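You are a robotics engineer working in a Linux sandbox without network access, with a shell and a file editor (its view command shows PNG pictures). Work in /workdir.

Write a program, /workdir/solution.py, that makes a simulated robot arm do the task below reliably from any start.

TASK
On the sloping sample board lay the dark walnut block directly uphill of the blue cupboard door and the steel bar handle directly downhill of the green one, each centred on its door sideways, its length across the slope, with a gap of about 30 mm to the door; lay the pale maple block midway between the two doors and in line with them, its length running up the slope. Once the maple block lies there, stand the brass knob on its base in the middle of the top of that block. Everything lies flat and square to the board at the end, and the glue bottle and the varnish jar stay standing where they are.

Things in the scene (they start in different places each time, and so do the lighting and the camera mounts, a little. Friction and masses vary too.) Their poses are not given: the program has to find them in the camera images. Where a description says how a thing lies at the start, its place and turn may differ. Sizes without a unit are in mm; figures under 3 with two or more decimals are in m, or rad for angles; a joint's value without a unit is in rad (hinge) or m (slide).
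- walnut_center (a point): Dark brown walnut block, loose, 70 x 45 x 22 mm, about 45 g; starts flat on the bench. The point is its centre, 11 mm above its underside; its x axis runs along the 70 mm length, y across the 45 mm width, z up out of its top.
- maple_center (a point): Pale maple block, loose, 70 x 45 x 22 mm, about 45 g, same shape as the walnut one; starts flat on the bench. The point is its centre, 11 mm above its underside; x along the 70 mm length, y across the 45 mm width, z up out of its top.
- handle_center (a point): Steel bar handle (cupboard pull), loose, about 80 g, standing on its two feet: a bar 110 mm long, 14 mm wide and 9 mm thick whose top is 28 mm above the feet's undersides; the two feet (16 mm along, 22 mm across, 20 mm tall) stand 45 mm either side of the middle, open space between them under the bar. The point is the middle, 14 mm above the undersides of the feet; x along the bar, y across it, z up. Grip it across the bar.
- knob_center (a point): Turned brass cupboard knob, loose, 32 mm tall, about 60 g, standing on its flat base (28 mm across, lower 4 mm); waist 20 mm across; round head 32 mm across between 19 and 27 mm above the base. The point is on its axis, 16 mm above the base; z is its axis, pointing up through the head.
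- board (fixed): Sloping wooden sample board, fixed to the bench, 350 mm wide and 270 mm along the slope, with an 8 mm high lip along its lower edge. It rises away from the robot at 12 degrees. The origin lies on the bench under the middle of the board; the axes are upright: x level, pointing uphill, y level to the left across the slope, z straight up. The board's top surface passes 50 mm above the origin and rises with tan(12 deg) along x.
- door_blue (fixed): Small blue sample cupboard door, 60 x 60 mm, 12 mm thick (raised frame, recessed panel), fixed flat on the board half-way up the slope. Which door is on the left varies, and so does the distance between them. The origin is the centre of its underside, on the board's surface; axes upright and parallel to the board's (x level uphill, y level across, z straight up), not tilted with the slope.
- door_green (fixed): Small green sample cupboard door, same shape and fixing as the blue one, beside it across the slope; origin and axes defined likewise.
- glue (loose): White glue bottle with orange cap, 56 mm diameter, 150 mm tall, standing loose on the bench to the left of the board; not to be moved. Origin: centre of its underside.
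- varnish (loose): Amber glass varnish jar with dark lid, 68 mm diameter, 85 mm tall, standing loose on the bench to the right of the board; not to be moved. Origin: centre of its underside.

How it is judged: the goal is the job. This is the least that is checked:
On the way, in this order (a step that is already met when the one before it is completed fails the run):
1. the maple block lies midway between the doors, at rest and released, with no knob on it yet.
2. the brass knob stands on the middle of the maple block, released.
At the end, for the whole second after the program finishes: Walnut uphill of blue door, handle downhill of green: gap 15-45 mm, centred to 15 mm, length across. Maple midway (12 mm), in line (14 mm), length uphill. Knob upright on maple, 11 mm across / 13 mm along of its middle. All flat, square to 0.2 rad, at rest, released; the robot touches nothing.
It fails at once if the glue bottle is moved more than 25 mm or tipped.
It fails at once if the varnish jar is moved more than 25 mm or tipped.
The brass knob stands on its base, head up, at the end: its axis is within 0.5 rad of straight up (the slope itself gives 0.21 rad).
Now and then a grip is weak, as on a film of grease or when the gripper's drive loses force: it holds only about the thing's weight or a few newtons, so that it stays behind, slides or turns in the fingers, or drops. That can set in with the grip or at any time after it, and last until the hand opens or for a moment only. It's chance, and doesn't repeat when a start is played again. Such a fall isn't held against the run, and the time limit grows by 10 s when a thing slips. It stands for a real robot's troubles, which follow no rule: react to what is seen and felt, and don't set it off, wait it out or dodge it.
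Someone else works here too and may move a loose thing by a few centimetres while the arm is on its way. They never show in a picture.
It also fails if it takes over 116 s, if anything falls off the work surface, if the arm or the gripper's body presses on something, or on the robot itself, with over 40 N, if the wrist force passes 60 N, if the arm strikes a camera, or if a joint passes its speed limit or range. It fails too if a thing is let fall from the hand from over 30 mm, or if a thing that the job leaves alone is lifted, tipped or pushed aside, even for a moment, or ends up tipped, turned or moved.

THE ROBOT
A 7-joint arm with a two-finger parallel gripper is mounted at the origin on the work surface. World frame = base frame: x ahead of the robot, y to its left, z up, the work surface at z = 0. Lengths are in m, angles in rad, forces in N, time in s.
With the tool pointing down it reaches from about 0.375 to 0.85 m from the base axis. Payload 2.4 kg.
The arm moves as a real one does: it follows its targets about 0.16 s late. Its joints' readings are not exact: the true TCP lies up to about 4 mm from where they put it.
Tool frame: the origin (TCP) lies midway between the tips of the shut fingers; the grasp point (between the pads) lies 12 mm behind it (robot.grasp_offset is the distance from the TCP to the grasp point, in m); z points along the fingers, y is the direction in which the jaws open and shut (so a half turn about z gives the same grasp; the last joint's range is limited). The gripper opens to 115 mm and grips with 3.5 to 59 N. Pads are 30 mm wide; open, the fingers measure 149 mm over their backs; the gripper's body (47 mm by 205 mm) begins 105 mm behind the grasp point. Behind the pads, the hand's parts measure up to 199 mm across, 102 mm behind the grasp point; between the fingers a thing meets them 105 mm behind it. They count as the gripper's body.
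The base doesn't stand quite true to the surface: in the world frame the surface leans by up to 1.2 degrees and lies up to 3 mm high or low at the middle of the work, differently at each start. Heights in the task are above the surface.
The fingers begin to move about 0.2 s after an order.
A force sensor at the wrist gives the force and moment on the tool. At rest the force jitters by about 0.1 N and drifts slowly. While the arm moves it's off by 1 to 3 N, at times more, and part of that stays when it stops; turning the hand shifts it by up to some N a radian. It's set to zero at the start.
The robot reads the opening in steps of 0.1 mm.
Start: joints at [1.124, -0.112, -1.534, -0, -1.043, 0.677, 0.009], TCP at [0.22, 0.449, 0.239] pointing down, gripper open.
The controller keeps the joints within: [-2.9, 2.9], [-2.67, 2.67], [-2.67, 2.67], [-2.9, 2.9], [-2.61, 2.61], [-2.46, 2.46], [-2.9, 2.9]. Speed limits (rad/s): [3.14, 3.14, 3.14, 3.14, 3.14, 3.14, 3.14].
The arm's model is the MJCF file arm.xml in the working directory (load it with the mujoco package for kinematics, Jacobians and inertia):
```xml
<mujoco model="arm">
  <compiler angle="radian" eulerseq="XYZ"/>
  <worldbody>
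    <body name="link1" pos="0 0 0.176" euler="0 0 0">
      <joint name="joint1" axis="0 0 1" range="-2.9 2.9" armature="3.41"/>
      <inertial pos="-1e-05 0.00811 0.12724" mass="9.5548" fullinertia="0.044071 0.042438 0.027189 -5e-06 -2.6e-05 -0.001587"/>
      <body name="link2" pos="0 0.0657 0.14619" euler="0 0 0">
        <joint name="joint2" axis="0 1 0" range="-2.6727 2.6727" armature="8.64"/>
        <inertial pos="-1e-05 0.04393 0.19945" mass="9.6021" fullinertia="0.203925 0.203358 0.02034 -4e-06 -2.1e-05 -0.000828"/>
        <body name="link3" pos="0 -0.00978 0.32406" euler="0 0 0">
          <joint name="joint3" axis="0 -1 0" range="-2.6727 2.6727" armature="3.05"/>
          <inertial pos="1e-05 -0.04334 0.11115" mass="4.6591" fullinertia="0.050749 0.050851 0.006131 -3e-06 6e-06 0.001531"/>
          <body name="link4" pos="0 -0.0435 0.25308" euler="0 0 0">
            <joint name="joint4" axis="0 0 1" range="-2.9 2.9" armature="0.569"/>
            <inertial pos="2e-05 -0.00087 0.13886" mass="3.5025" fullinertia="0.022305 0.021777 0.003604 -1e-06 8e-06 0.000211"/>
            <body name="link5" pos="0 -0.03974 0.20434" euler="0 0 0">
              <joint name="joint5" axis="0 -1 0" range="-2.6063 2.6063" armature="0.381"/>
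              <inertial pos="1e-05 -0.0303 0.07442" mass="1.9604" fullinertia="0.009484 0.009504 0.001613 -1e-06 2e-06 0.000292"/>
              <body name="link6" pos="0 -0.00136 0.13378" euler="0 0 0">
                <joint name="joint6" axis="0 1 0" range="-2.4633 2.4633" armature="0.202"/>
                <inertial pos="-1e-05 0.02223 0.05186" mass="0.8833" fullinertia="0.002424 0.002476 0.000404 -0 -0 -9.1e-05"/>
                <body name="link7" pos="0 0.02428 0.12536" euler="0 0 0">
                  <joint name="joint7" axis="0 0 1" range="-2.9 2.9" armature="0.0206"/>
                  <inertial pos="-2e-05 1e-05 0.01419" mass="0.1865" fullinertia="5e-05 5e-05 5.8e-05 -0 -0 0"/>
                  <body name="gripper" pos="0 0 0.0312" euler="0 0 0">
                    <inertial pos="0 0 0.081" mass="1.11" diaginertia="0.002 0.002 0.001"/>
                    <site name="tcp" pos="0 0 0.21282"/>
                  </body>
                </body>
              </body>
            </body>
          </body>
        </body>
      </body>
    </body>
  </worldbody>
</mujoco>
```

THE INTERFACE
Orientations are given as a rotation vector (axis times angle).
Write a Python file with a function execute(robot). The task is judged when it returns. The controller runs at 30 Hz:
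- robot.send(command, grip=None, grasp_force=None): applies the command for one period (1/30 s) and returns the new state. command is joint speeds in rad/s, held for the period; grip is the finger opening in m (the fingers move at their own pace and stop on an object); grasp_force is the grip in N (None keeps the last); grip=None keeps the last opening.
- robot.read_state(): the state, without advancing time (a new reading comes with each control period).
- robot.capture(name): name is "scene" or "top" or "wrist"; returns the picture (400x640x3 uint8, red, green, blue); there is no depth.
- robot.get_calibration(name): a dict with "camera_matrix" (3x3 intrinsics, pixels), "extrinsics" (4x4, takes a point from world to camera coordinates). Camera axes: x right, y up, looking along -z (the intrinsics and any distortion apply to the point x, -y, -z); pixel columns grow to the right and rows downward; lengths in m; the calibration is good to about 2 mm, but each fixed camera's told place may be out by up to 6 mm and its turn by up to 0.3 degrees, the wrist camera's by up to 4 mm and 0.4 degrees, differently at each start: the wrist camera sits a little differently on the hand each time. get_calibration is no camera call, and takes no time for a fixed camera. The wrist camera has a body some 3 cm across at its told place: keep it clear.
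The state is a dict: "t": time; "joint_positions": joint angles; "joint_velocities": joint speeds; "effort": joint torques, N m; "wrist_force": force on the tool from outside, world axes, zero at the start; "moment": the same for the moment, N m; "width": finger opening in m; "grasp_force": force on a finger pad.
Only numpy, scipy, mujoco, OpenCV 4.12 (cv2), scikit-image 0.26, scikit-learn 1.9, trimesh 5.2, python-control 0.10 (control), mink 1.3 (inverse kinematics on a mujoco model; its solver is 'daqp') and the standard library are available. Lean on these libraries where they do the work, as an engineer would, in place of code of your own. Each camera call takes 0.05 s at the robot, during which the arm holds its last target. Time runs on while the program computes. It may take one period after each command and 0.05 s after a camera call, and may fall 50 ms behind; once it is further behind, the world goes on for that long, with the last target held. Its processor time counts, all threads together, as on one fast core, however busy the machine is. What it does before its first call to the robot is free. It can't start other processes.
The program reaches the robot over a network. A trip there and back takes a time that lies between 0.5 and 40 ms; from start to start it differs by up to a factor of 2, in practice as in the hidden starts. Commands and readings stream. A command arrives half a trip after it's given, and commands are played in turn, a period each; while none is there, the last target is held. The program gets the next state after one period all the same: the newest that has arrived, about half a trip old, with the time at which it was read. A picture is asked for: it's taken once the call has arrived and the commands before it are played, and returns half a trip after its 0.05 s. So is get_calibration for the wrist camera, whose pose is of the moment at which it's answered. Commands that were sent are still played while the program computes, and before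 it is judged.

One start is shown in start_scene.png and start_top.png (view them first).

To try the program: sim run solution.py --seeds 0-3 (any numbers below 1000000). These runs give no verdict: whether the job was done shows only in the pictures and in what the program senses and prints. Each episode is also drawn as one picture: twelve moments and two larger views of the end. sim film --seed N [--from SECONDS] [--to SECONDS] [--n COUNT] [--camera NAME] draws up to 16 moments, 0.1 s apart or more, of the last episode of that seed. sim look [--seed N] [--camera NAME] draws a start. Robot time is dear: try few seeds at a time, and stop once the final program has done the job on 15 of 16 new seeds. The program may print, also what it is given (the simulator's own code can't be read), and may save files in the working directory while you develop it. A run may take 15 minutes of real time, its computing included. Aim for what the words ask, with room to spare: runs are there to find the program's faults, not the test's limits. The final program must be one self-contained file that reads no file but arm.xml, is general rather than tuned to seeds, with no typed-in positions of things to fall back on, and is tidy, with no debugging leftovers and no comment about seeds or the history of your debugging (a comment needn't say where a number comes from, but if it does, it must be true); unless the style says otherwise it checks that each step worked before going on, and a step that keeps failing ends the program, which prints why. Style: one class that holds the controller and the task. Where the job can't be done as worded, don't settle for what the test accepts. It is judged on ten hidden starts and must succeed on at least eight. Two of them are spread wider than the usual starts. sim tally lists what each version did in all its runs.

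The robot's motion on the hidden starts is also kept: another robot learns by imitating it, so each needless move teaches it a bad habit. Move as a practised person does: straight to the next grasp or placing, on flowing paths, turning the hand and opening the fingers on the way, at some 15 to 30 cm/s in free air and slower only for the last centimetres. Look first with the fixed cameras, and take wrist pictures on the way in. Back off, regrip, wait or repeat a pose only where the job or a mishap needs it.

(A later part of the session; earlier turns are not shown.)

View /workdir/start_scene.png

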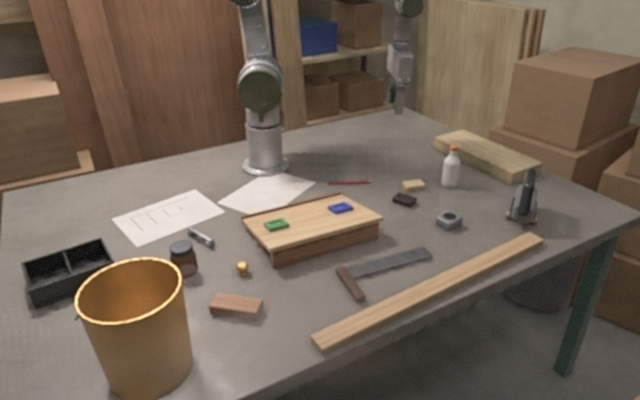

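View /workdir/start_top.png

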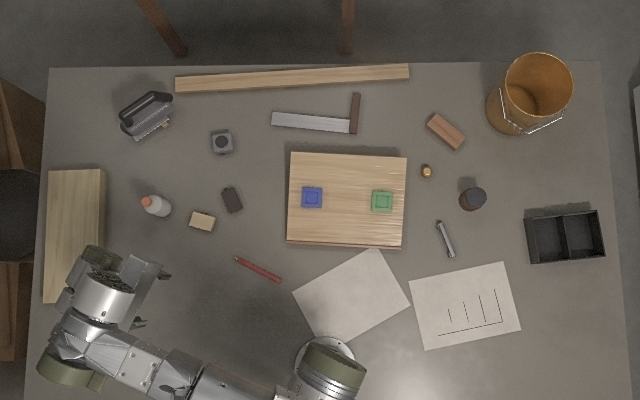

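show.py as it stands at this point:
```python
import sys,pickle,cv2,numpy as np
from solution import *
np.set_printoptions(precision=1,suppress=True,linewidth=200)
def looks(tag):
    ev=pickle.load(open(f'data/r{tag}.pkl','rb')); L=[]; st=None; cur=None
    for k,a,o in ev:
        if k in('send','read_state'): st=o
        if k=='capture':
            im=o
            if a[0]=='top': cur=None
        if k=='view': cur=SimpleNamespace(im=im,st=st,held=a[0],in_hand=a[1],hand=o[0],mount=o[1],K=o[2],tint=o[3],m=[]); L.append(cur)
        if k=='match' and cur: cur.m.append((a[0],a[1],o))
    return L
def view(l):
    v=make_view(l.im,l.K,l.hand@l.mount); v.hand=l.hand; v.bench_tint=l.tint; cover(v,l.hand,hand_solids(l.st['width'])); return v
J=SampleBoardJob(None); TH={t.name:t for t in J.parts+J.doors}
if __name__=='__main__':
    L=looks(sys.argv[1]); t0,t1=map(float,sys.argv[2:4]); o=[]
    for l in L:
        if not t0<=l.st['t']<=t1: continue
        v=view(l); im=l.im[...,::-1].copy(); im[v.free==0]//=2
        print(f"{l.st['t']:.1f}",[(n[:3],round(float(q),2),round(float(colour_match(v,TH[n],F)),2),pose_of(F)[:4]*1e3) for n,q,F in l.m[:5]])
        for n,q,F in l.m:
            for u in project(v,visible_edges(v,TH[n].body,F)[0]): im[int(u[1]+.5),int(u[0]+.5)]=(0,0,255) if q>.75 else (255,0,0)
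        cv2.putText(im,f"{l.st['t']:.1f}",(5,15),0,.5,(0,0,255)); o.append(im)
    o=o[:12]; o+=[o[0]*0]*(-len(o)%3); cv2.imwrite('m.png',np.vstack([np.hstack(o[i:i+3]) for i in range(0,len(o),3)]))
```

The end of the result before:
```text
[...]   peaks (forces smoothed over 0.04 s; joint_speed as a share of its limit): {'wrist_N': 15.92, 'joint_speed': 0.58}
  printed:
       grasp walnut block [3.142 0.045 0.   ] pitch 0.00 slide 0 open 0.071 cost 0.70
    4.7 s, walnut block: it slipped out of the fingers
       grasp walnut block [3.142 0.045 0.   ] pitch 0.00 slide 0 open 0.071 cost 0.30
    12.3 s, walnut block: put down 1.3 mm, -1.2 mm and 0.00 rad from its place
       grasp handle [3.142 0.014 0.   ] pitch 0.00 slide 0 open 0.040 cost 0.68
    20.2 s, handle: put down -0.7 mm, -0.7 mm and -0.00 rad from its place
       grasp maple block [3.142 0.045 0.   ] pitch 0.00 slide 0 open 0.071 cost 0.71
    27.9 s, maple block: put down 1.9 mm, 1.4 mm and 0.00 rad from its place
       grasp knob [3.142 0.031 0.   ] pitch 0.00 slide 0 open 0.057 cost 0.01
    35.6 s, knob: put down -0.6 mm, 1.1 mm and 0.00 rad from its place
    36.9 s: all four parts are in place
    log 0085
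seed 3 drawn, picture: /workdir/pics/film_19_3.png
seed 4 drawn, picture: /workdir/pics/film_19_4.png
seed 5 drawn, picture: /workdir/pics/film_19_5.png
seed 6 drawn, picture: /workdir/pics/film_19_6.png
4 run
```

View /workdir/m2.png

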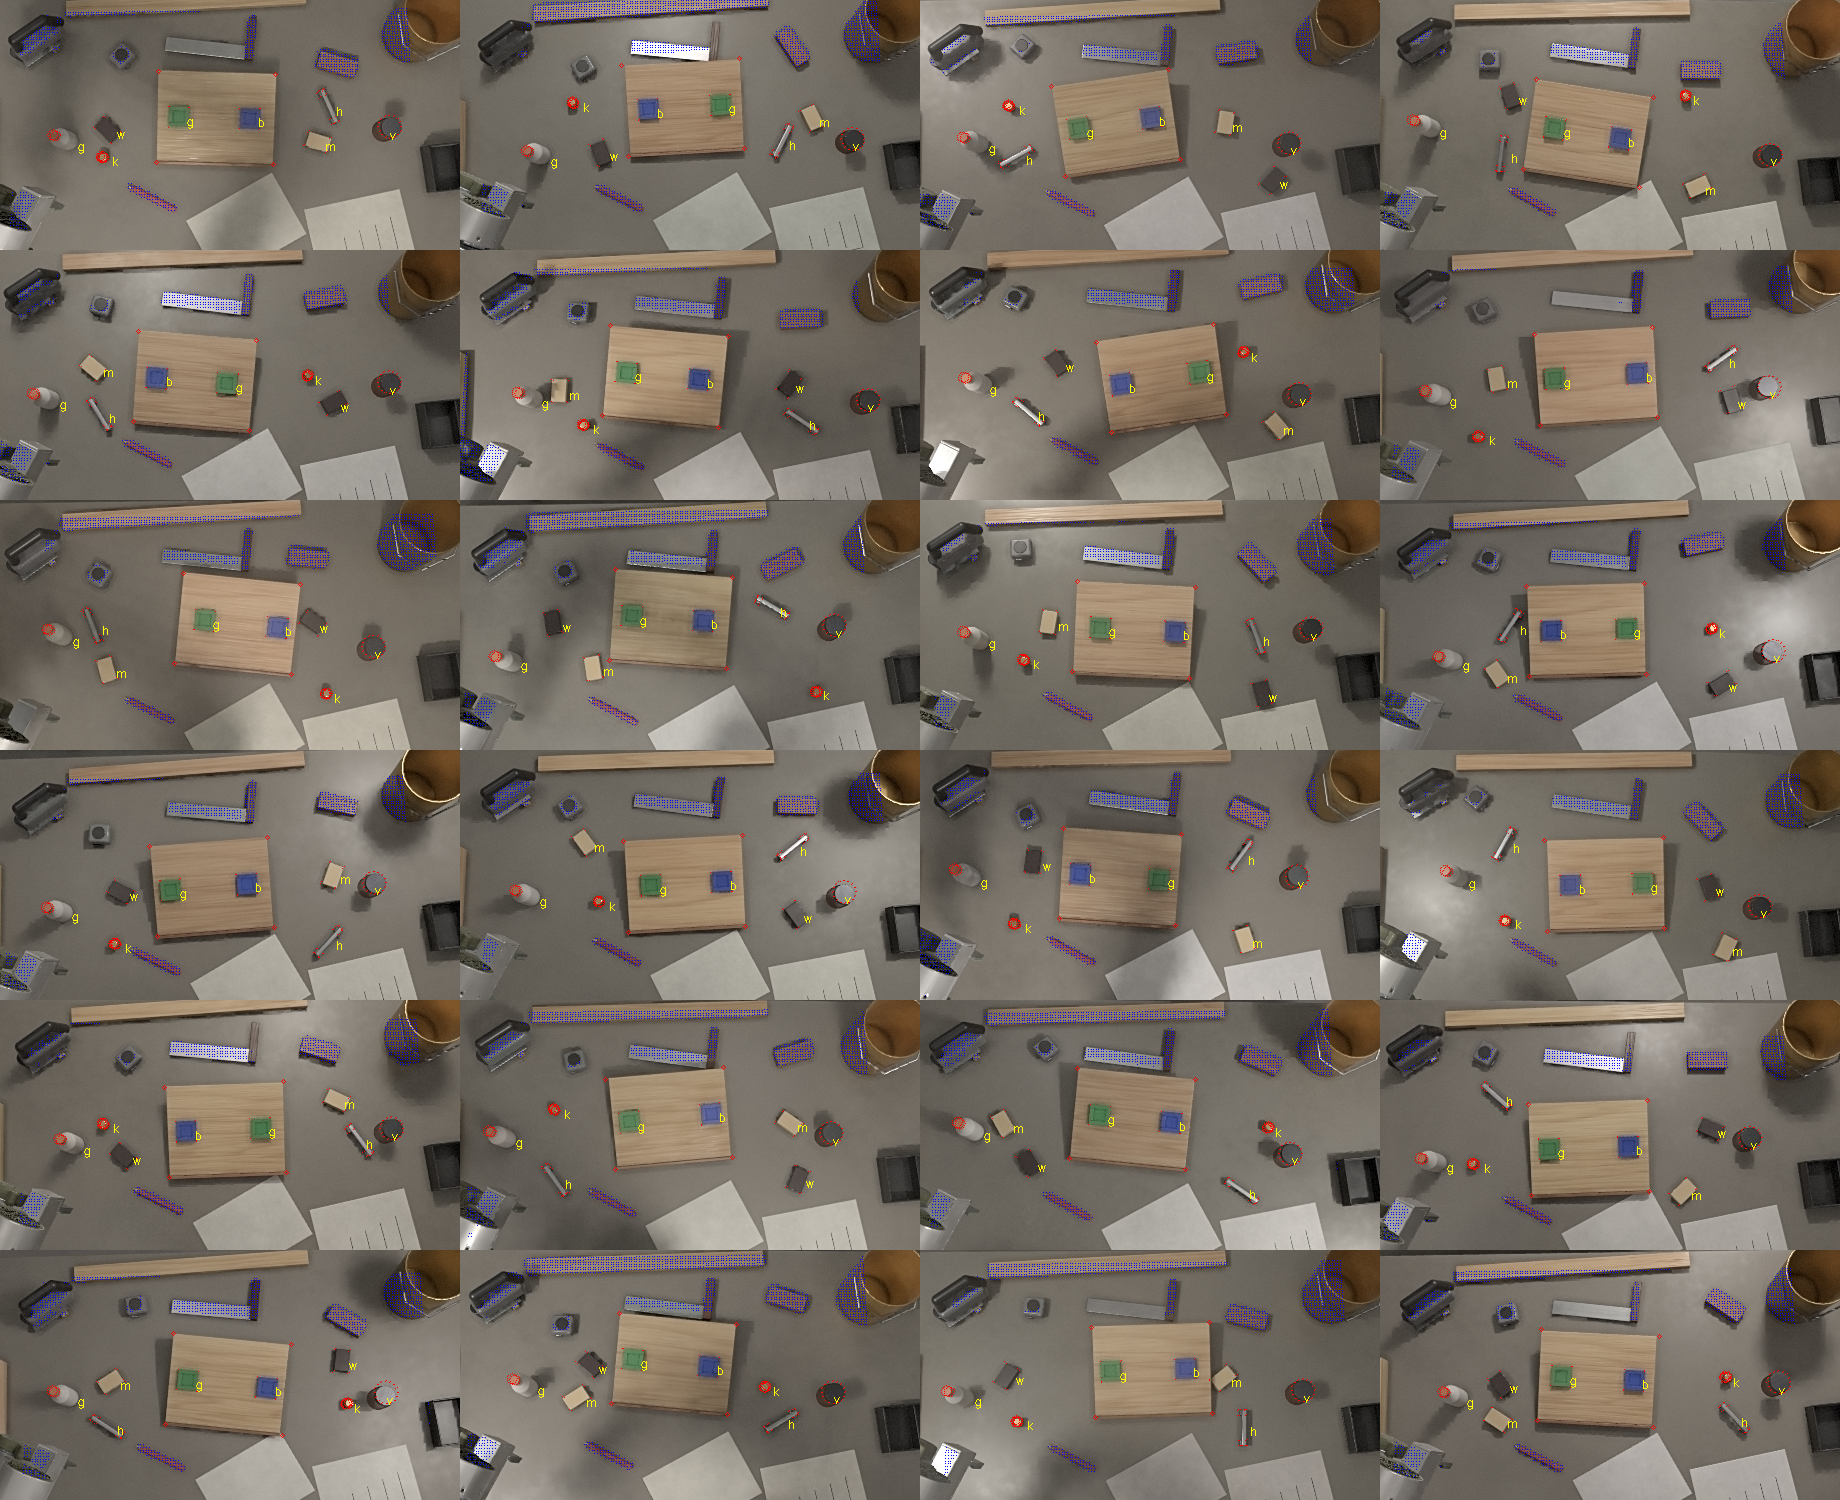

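```bash
cd /workdir; cat > tr.py <<'E'
from show import *
np.set_printoptions(precision=1,suppress=True,linewidth=200)
ev=pickle.load(open(f'data/r{sys.argv[1]}.pkl','rb')); a,b=map(float,sys.argv[2:4]); st=int(sys.argv[4]) if len(sys.argv)>4 else 1
for k,x,s in [e for e in ev if e[0]=='send' and a<=e[2]['t']<=b][::st]:
    print(f"{s['t']:.2f}",J._hand_frame(s['joint_positions'])[:3,3]*1e3,f"cmd {x[1]*1e3:.0f} w {s['width']*1e3:.1f} g {s['grasp_force']:.1f}",s['wrist_force'])
E
python tr.py 6e56 13.9 14.5; echo; python tr.py 0085 4.3 4.8; echo; python tr.py b7a7 3.6 4.9; echo; python tr.py b7a7 6.9 7.5; python show.py b7a7 0 30; python show.py b7a7 0 14 > /dev/null
```

View /workdir/m.png

```text
13.90 [ 580.5 -276.5    3.8] cmd 0 w 45.0 g 20.0 [-0.5 -0.2  1.6]
13.93 [ 580.5 -276.5    3.8] cmd 0 w 45.0 g 8.4 [-0.3 -0.3  0.5]
13.97 [ 580.4 -276.5    3.6] cmd 0 w 45.0 g 2.7 [ 0.  -0.5 -0.4]
14.00 [ 580.3 -276.4    3.5] cmd 0 w 45.0 g 1.1 [-0.3 -0.3 -0.4]
14.03 [ 580.2 -276.4    3.5] cmd 0 w 45.0 g 0.8 [-0.5 -0.3 -0.7]
14.07 [ 580.2 -276.4    3.5] cmd 0 w 45.0 g 0.8 [-0.2 -0.3 -0.7]
14.10 [ 579.9 -276.2    3.7] cmd 0 w 45.0 g 0.8 [ 0.7 -0.9 -1.2]
14.13 [ 578.1 -275.4    4.6] cmd 0 w 45.0 g 0.8 [-0.4 -0.4 -2. ]
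14.17 [ 575.7 -274.3    6.7] cmd 0 w 45.0 g 0.8 [-1.4 -0.  -2.5]
14.20 [ 574.4 -273.7   10.4] cmd 0 w 45.0 g 0.8 [-1.6  0.2 -3.4]
14.23 [ 574.7 -273.8   15.8] cmd 0 w 45.0 g 0.8 [-1.1 -0.6 -2.8]
14.27 [ 576.1 -274.3   22.5] cmd 0 w 43.7 g 0.0 [-1.   0.4 -1.8]
14.30 [ 577.7 -275.2   30.1] cmd 0 w 35.7 g 0.0 [ 0.5  0.1 -1.1]
14.33 [ 579.2 -275.8   38.2] cmd 0 w 27.5 g 0.0 [ 0.7 -0.5 -0.5]
14.37 [ 580.1 -276.2   46.3] cmd 0 w 19.3 g 0.0 [ 0.6 -0.9 -0. ]
14.40 [ 580.6 -276.2   54.2] cmd 0 w 11.0 g 0.0 [-0.1 -0.6 -0.2]
14.43 [ 581.1 -276.1   61.7] cmd 0 w 5.4 g 0.0 [-0.3  0.9  0.5]
14.47 [ 582.2 -276.3   68.1] cmd 0 w 2.6 g 0.0 [-0.4  0.1  1.9]
14.50 [ 583.5 -276.6   72.7] cmd 90 w 1.3 g 0.0 [ 0.4 -0.5  1.8]

4.31 [386.8 343.8   5.9] cmd 0 w 45.0 g 12.8 [-0.7  0.2  8.5]
4.34 [388.5 345.1   6.1] cmd 0 w 45.0 g 6.4 [2.  1.9 7.5]
4.38 [388.  344.7   6. ] cmd 0 w 45.0 g 5.2 [0.2 0.6 8.1]
4.41 [387.4 344.4   6. ] cmd 0 w 45.0 g 5.6 [-1.2 -0.8  9.5]
4.44 [387.7 344.6   6.1] cmd 0 w 45.6 g 3.4 [-0.8  0.3  6.2]
4.47 [387.5 344.3   6.2] cmd 0 w 45.6 g 0.0 [ 1.1  0.9 -0.9]
4.51 [385.6 342.7   6.8] cmd 0 w 45.1 g 0.3 [-0.3 -0.1 -1.6]
4.54 [383.2 340.6   8.8] cmd 0 w 45.0 g 0.2 [-1.9 -0.8 -2.1]
4.58 [381.7 339.4  12.6] cmd 0 w 45.1 g 0.4 [-2.3 -1.7 -2.1]
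4.61 [381.9 339.4  18.1] cmd 0 w 45.0 g 0.5 [-1.7 -1.  -1.6]
4.64 [383.  340.4  24.8] cmd 0 w 45.0 g 0.8 [-0.8 -0.2 -1.4]
4.67 [384.5 341.6  32.3] cmd 0 w 40.9 g 0.0 [-0.9  0.1 -0. ]
4.71 [385.9 342.5  40.3] cmd 0 w 32.6 g 0.0 [-1.1  0.5  0.6]
4.74 [387.2 342.9  48.3] cmd 0 w 24.4 g 0.0 [-0.6  0.7  0.3]
4.78 [388.4 342.6  56.2] cmd 0 w 16.0 g 0.0 [-0.2  0.5  0.5]

3.60 [612.  321.5 117.3] cmd 71 w 71.0 g 0.0 [-0.3  0.3  0.9]
3.63 [614.  322.3 113.5] cmd 71 w 71.0 g 0.0 [0.7 0.2 1.1]
3.67 [614.8 322.7 107.9] cmd 71 w 71.0 g 0.0 [1.2 0.6 0.8]
3.70 [614.4 322.6 101. ] cmd 71 w 71.0 g 0.0 [1.3 0.7 0.6]
3.73 [613.4 322.1  93.1] cmd 71 w 71.0 g 0.0 [ 1.3  0.3 -0.7]
3.85 [610.7 320.6  66.9] cmd 71 w 71.0 g 0.0 [ 0.6 -1.1 -2.5]
3.88 [610.  320.3  61.4] cmd 71 w 71.0 g 0.0 [ 1.  -0.2 -2.8]
3.92 [609.2 319.9  57.5] cmd 71 w 71.0 g 0.0 [-0.  -0.7 -3.1]
3.95 [609.2 319.9  55.4] cmd 71 w 71.0 g 0.0 [-1.2 -0.8 -1.5]
3.98 [610.6 320.5  54.3] cmd 71 w 71.0 g 0.0 [ 0.3 -0.7 -0.1]
4.02 [612.7 321.7  53.3] cmd 71 w 71.0 g 0.0 [ 1.5 -0.1  0.4]
4.05 [614.1 322.7  51.6] cmd 71 w 71.0 g 0.0 [ 1.9 -0.2  1.1]
4.08 [614.4 323.3  49.1] cmd 71 w 71.0 g 0.0 [1.7 0.1 0.5]
4.12 [613.8 323.3  45.9] cmd 71 w 71.0 g 0.0 [ 0.4  0.3 -0. ]
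4.15 [612.8 323.   42.5] cmd 71 w 71.0 g 0.0 [-0.1 -0.5 -0.7]
4.18 [611.9 322.7  39.3] cmd 71 w 71.0 g 0.0 [ 0.4 -0.4 -0.7]
4.22 [611.5 322.6  36.5] cmd 71 w 71.0 g 0.0 [ 0.6 -0.6 -0.5]
4.25 [611.5 322.7  34.2] cmd 71 w 71.0 g 0.0 [ 0.4  0.  -0.4]
4.28 [611.8 322.9  32.2] cmd 71 w 71.0 g 0.0 [ 0.3 -0.3 -0.1]
4.32 [612.2 323.3  30.3] cmd 71 w 71.0 g 0.0 [ 0.2 -0.5 -0. ]
4.35 [612.5 323.5  28.3] cmd 71 w 71.0 g 0.0 [0.9 0.  0.5]
4.38 [612.6 323.7  26.2] cmd 71 w 71.0 g 0.0 [ 0.9 -0.4  0.5]
4.42 [612.6 323.8  23.7] cmd 71 w 71.0 g 0.0 [1.  0.1 0.2]
4.45 [612.4 323.7  21.1] cmd 71 w 71.0 g 0.0 [0.7 0.6 0.3]
4.48 [612.2 323.6  18.4] cmd 71 w 71.0 g 0.0 [ 0.2  0.2 -0.5]
4.52 [611.9 323.5  15.7] cmd 71 w 71.0 g 0.0 [ 0.1 -0.2 -0.3]
4.55 [611.6 323.3  13.2] cmd 71 w 71.0 g 0.0 [-0.1 -0.7 -0.5]
4.58 [611.4 323.2  11. ] cmd 71 w 71.0 g 0.0 [ 0.6 -0.4 -0.5]
4.62 [611.3 323.2   9.1] cmd 71 w 71.0 g 0.0 [ 0.6  0.  -0.7]
4.65 [611.3 323.2   7.5] cmd 71 w 71.0 g 0.0 [ 0.7 -0.  -1. ]
4.68 [611.3 323.2   6.3] cmd 71 w 71.0 g 0.0 [ 0.4 -0.2 -0.9]
4.72 [611.7 323.2   6.5] cmd 71 w 71.0 g 0.0 [-1.1 -0.7  0.9]
4.75 [613.  323.6   6.5] cmd 0 w 71.0 g 0.0 [0.9 0.2 0.7]
4.78 [613.3 323.9   6. ] cmd 0 w 71.0 g 18.1 [-0.4 -5.2 30.2]
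4.82 [613.6 323.9   6.3] cmd 0 w 71.0 g 0.0 [ 1.  -0.1  0.1]
4.85 [613.6 324.    6. ] cmd 0 w 71.0 g 10.8 [-0.6 -3.1 18.5]
4.88 [613.8 324.    6.1] cmd 0 w 71.0 g 2.7 [ 0.8 -0.5  4.6]

6.90 [606.4 320.7  30.6] cmd 71 w 71.0 g 0.0 [ 0.2 -0.2 -1.4]
6.93 [607.  321.   28.7] cmd 71 w 71.0 g 0.0 [ 0.4 -0.2 -0.9]
6.97 [607.6 321.3  26.8] cmd 71 w 71.0 g 0.0 [ 0.6 -0.1 -0.5]
7.00 [608.  321.5  24.7] cmd 71 w 71.0 g 0.0 [ 1.  -0.1 -0.1]
7.03 [608.1 321.6  22.4] cmd 71 w 71.0 g 0.0 [ 0.9 -0.4 -0.4]
7.07 [608.  321.5  19.8] cmd 71 w 71.0 g 0.0 [ 0.2 -0.4 -0.2]
7.10 [607.7 321.4  17.1] cmd 71 w 71.0 g 0.0 [ 0.2 -0.4 -0.4]
7.13 [607.4 321.2  14.4] cmd 71 w 71.0 g 0.0 [-0.2 -0.7 -0.4]
7.17 [607.2 321.1  11.8] cmd 71 w 71.0 g 0.0 [-0.5 -0.1 -0.3]
7.20 [607.  320.9   9.6] cmd 71 w 71.0 g 0.0 [-0.2  0.1 -0.5]
7.23 [606.8 320.9   7.7] cmd 71 w 71.0 g 0.0 [ 0.2 -0.5 -0.8]
7.27 [606.8 320.9   6.1] cmd 71 w 71.0 g 5.6 [ 0.3 -2.4  8.1]
7.30 [607.7 321.    6.6] cmd 71 w 71.0 g 0.0 [-0.8 -1.5  1.6]
7.33 [609.1 321.7   6.4] cmd 71 w 71.0 g 0.0 [0.8 0.  1.3]
7.37 [609.4 322.    6.2] cmd 71 w 71.0 g 0.0 [-0.5 -0.6  1.7]
7.40 [609.9 322.2   6. ] cmd 71 w 71.0 g 0.4 [ 1.9 -1.   1.8]
7.43 [610.1 322.3   6.1] cmd 71 w 71.0 g 0.0 [ 0.5 -0.9  2. ]
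7.47 [610.2 322.3   6.1] cmd 71 w 71.0 g 0.6 [ 0.7 -0.4  2.2]
7.50 [610.2 322.3   6. ] cmd 90 w 71.0 g 7.1 [ 0.6 -2.4 13.4]
3.4 [('wal', 1.31, 0.93, array([ 610.9,  323.3,   -2.3, 3015.7]))]
3.8 [('wal', 0.91, 0.91, array([ 611.4,  323.5,   -2.5, 3008.5]))]
5.9 [('wal', 1.11, 0.9, array([ 606.3,  320.7,   -3. , 3007.6]))]
6.0 [('wal', 1.16, 0.9, array([ 605.9,  320.9,   -4. , 3005.5]))]
6.4 [('wal', 1.29, 0.9, array([ 606.8,  321.3,   -4.6, 3005.7]))]
8.3 [('wal', 1.23, 0.9, array([ 605.8,  321. ,   -4.6, 3005.8]))]
8.5 [('wal', 1.2, 0.9, array([ 606. ,  321. ,   -4.2, 3005.7]))]
8.9 [('wal', 1.28, 0.91, array([ 606.9,  321.4,   -4.5, 3001.2]))]
10.9 [('wal', 1.27, 0.92, array([ 606.5,  320.8,   -3.9, 3001.9]))]
11.1 [('wal', 1.25, 0.92, array([ 606.4,  320.7,   -3.7, 3006. ]))]
11.5 [('wal', 1.16, 0.91, array([ 605.6,  320.4,   -3.8, 3018.4]))]
13.6 [('wal', 1.22, 0.88, array([ 600.3,  317.9,   -1.3, 3030.9]))]
13.7 [('wal', 1.22, 0.89, array([ 600.4,  318. ,   -1. , 3036.5]))]
14.2 [('wal', 1.16, 0.89, array([ 601.4,  318.3,   -1. , 3033.7]))]
17.3 [('blu', 1.08, 0.91, array([561.4, 145.5,  51.1, -57. ]))]
17.8 [('blu', 1.13, 0.89, array([560.1, 145. ,  51.1, -62.3]))]
19.8 [('wal', 0.87, 0.81, array([ 641.7,  138.9,   67.2, 1498.5])), ('wal', 0.87, 0.81, array([ 641.7,  138.9,   67.2, 1498.6])), ('wal', 0.87, 0.81, array([ 641.7,  138.9,   67.2, 1498.6]))]
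22.3 [('map', 0.96, 0.97, array([ 556.6, -358.2,   -2.3, 3036.3]))]
22.7 [('map', 1.16, 0.98, array([ 556.2, -359.6,   -5.5, 3039.9]))]
26.2 [('blu', 1.23, 0.72, array([562. , 144.4,  52.5, -68.3])), ('gre', 0.94, 0.37, array([550.6, -57.1,  51. , -87.1]))]
26.8 [('blu', 1.24, 0.8, array([560.6, 143.5,  52. , -73. ])), ('gre', 1.19, 0.96, array([547.2, -58.7,  47.2, -71.1]))]
28.7 [('map', 1.24, 0.93, array([ 554.7,   43. ,   48.7, 3079.2]))]
```

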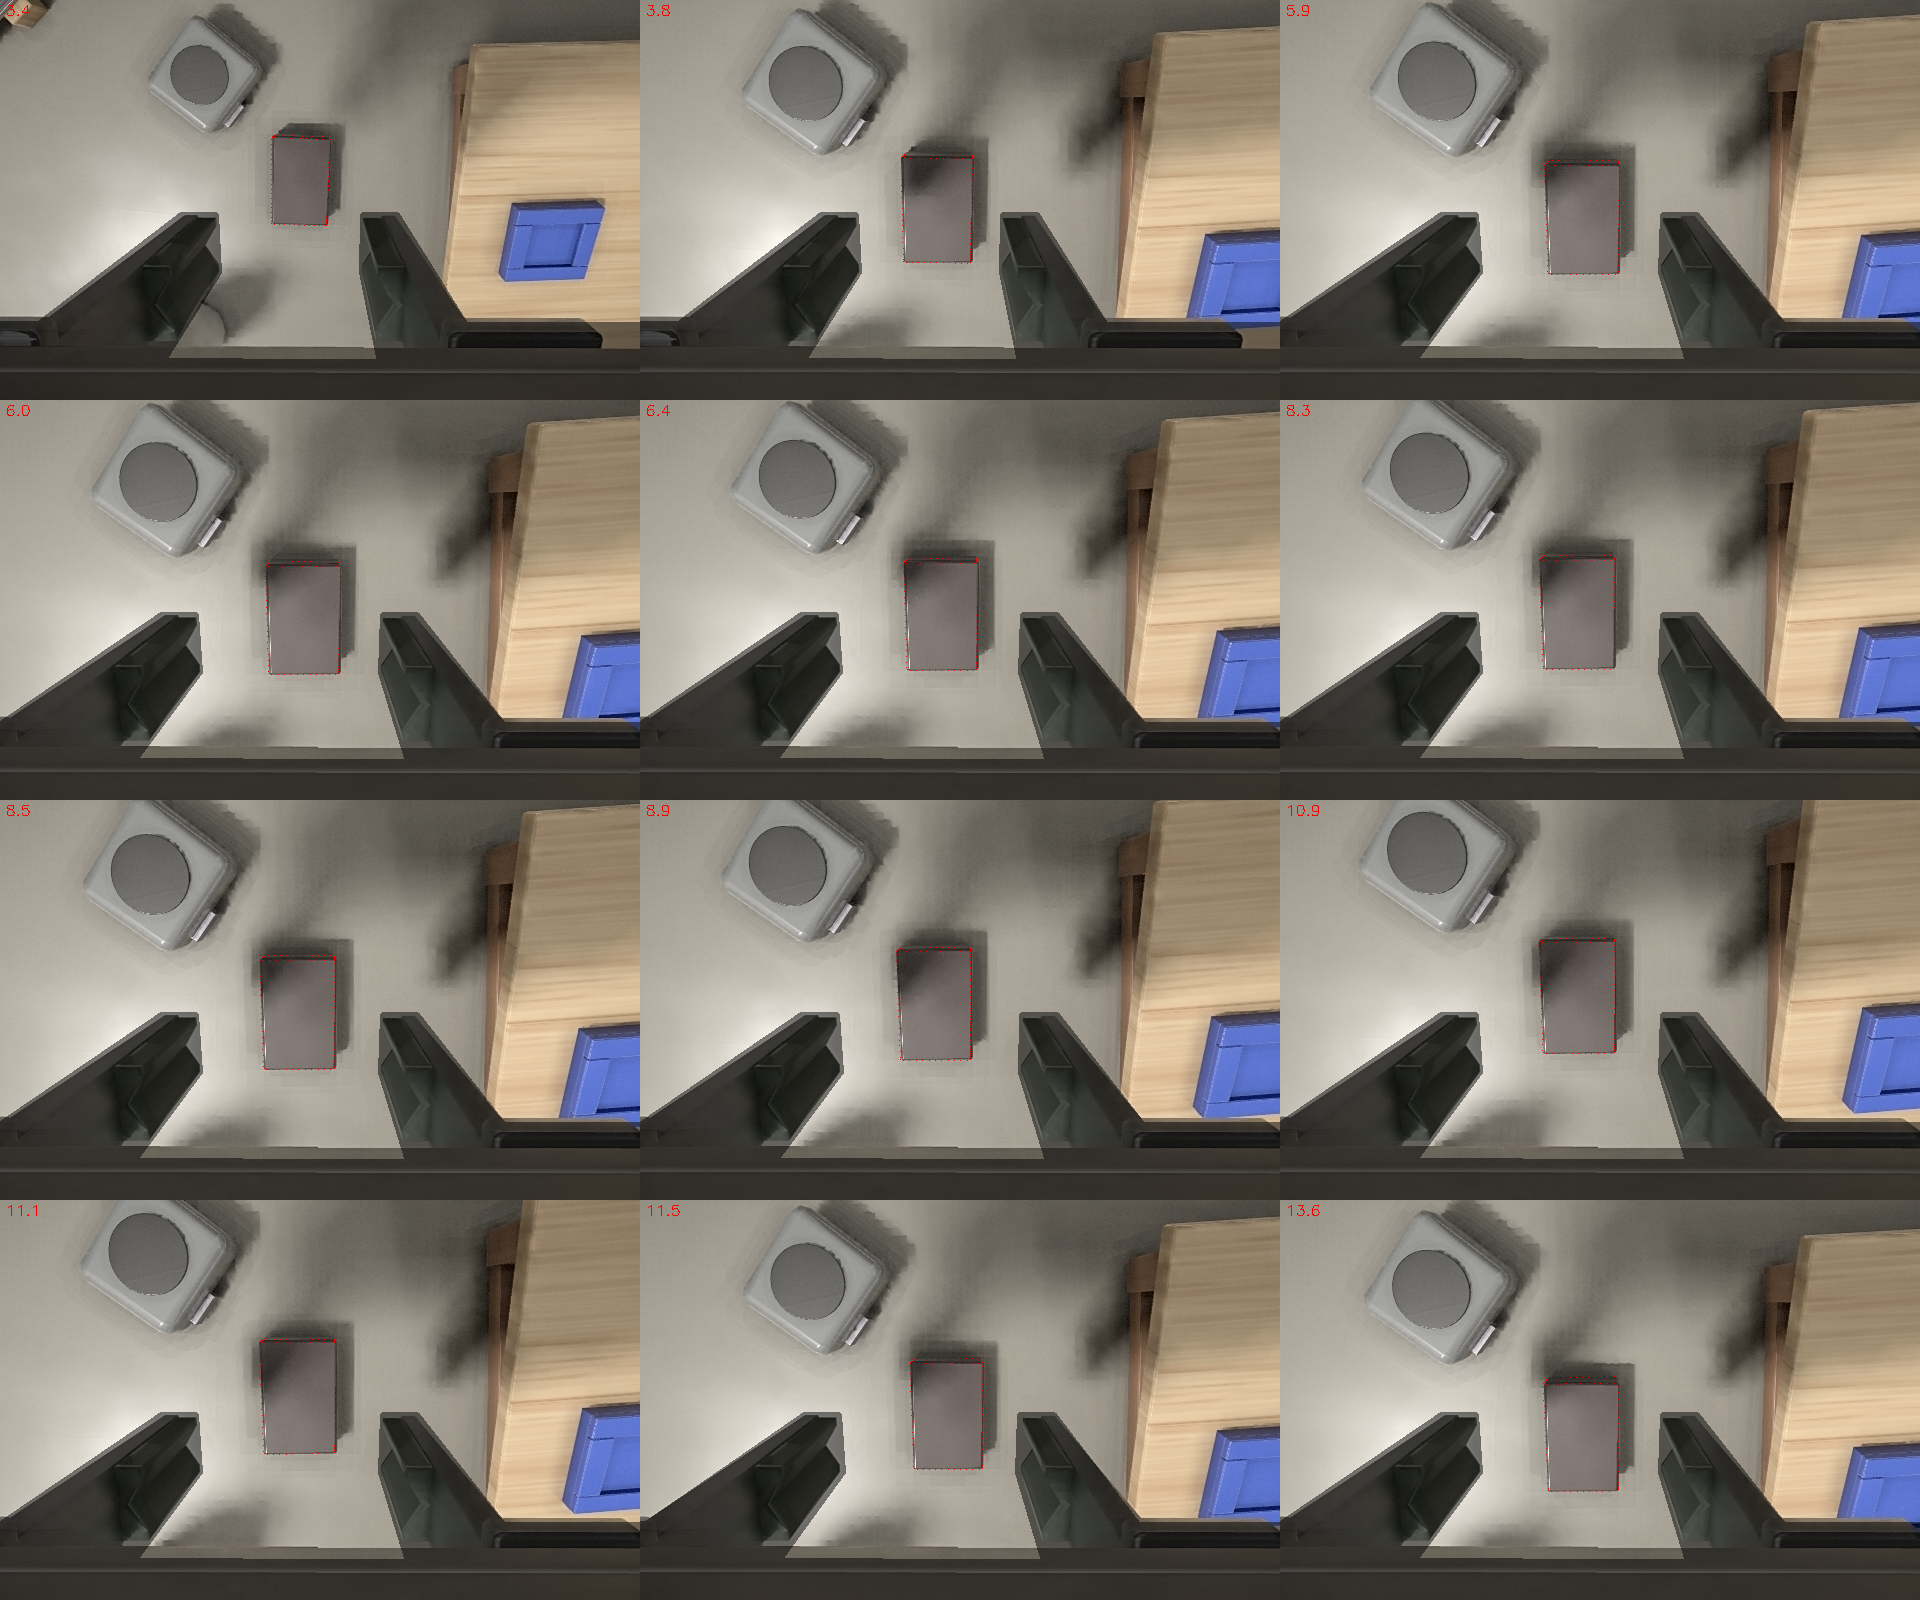

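```bash
cd /workdir; cat > t13.py <<'E'
from show import *
np.set_printoptions(precision=1,suppress=True,linewidth=200)
import collections
A=collections.defaultdict(list)
for tag in sys.argv[1:]:
    ev=pickle.load(open(f'data/r{tag}.pkl','rb')); S=[(a[1],o) for k,a,o in ev if k=='send']; L=looks(tag)
    D=[np.median([F for l in L for m,q,F in l.m if m==n and q>1.05],0) for n in('blue door','green door')]
    if np.ndim(D[0])<2 or np.ndim(D[1])<2: continue
    for i in range(1,len(S)):
        if S[i-1][0]==0 and S[i][0]>0 and S[i][1]['width']>.01 and S[i][1]['grasp_force']>10:
            t=S[i][1]['t']; held=[l for l in L if l.held and t-3<l.st['t']<t]
            if not held: continue
            n=held[-1].held; j=i-1
            while S[j-1][0]==0: j-=1
            g=next(s for _,s in S[j+5:] if s['grasp_force']>14); Hg=J._hand_frame(g['joint_positions']); Hp=J._hand_frame(S[i][1]['joint_positions'])
            if abs(held[-1].in_hand[2,0])>.1: continue
            d=D[0] if 'wal' in n else D[1] if 'han' in n else (D[0]+D[1])/2
            h=(Hp[:3,3]-d[:3,3])@d[:3,2]-(.022 if n=='knob' else 0); bench=Hg[2,3]-h
            pre=[l for l in L if g['t']-2.5<l.st['t']<g['t'] and any(m==n and q>.7 for m,q,F in l.m)][-2:]
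            zs=[]
            for l in pre:
                F=max([(q,F) for m,q,F in l.m if m==n],key=lambda x:x[0])[1].copy(); F[2,3]=bench
                q,G=J._match(view(l),TH[n],TH[n].stencils[WRIST_STEP][0],F); zs.append((G[2,3]-bench)*1e3)
            A[n]+=zs
            print(tag,n.ljust(13),f'tip height {h*1e3:.1f} bench {bench*1e3:.1f} vision-bench',np.array(zs),'Fz',g['wrist_force'][2].round(1),'door bench',(D[0][2,3]-.05).round(4),(D[1][2,3]-.05).round(4))
for n,z in A.items(): print(n,np.mean(z).round(1),np.std(z).round(1))
E
python t13.py 9d33 ff90 6e56 3f46 b7a7 0085
```

```text
9d33 walnut block  tip height 3.5 bench -0.5 vision-bench [-2.6 -3.3] Fz -0.5 door bench -0.0019 0.0022
9d33 handle        tip height 11.2 bench -1.9 vision-bench [-1.5] Fz -0.3 door bench -0.0019 0.0022
9d33 maple block   tip height 5.8 bench -3.1 vision-bench [-3.5 -2.6] Fz 0.8 door bench -0.0019 0.0022
9d33 knob          tip height 8.5 bench 2.3 vision-bench [-0.6 -0.3] Fz 0.2 door bench -0.0019 0.0022
ff90 maple block   tip height 4.2 bench 2.9 vision-bench [-2.2 -1.1] Fz -0.7 door bench -0.0039 0.0
ff90 handle        tip height 12.0 bench -6.4 vision-bench [-1.7 -2. ] Fz 0.5 door bench -0.0039 0.0
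ff90 walnut block  tip height 7.5 bench -7.6 vision-bench [-2.5 -0.9] Fz -0.8 door bench -0.0039 0.0
ff90 knob          tip height 8.2 bench 2.5 vision-bench [0.4 0.5] Fz -0.3 door bench -0.0039 0.0
ff90 handle        tip height 7.1 bench 36.0 vision-bench [-0.9 -1.2] Fz 0.8 door bench -0.0039 0.0
6e56 walnut block  tip height 9.6 bench -5.7 vision-bench [0.  1.5] Fz -0.2 door bench -0.0021 -0.0007
6e56 maple block   tip height 9.8 bench -7.7 vision-bench [0.4 1.4] Fz -0.9 door bench -0.0021 -0.0007
6e56 knob          tip height 11.5 bench -2.5 vision-bench [0.3 0.7] Fz -0.4 door bench -0.0021 -0.0007
3f46 walnut block  tip height 4.5 bench 0.2 vision-bench [-1.5 -1.8] Fz -0.8 door bench 0.0003 -0.0014
3f46 handle        tip height 5.0 bench 6.2 vision-bench [-0.4  0.1] Fz 0.1 door bench 0.0003 -0.0014
3f46 maple block   tip height 5.1 bench 2.2 vision-bench [-0.4 -0.6] Fz -0.7 door bench 0.0003 -0.0014
3f46 knob          tip height 9.1 bench -2.0 vision-bench [0.2 0.5] Fz -0.3 door bench 0.0003 -0.0014
b7a7 walnut block  tip height 2.6 bench 3.2 vision-bench [-2.1 -2.7] Fz 1.3 door bench 0.0013 -0.0013
b7a7 maple block   tip height 10.2 bench -7.8 vision-bench [-0.7  0.1] Fz -0.5 door bench 0.0013 -0.0013
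b7a7 handle        tip height 13.0 bench -7.2 vision-bench [ 0.  -0.2] Fz -0.7 door bench 0.0013 -0.0013
b7a7 knob          tip height 5.9 bench 5.4 vision-bench [0.8 0.8] Fz 0.6 door bench 0.0013 -0.0013
0085 handle        tip height 13.1 bench -3.1 vision-bench [-0.6 -0.9] Fz -0.0 door bench 0.0005 0.0001
0085 maple block   tip height 4.5 bench 1.4 vision-bench [-2.7 -1.5] Fz -0.3 door bench 0.0005 0.0001
0085 knob          tip height 9.0 bench 0.2 vision-bench [0.1 0.4] Fz 0.6 door bench 0.0005 0.0001
walnut block -1.6 1.4
handle -0.9 0.7
maple block -1.1 1.4
knob 0.3 0.4
```

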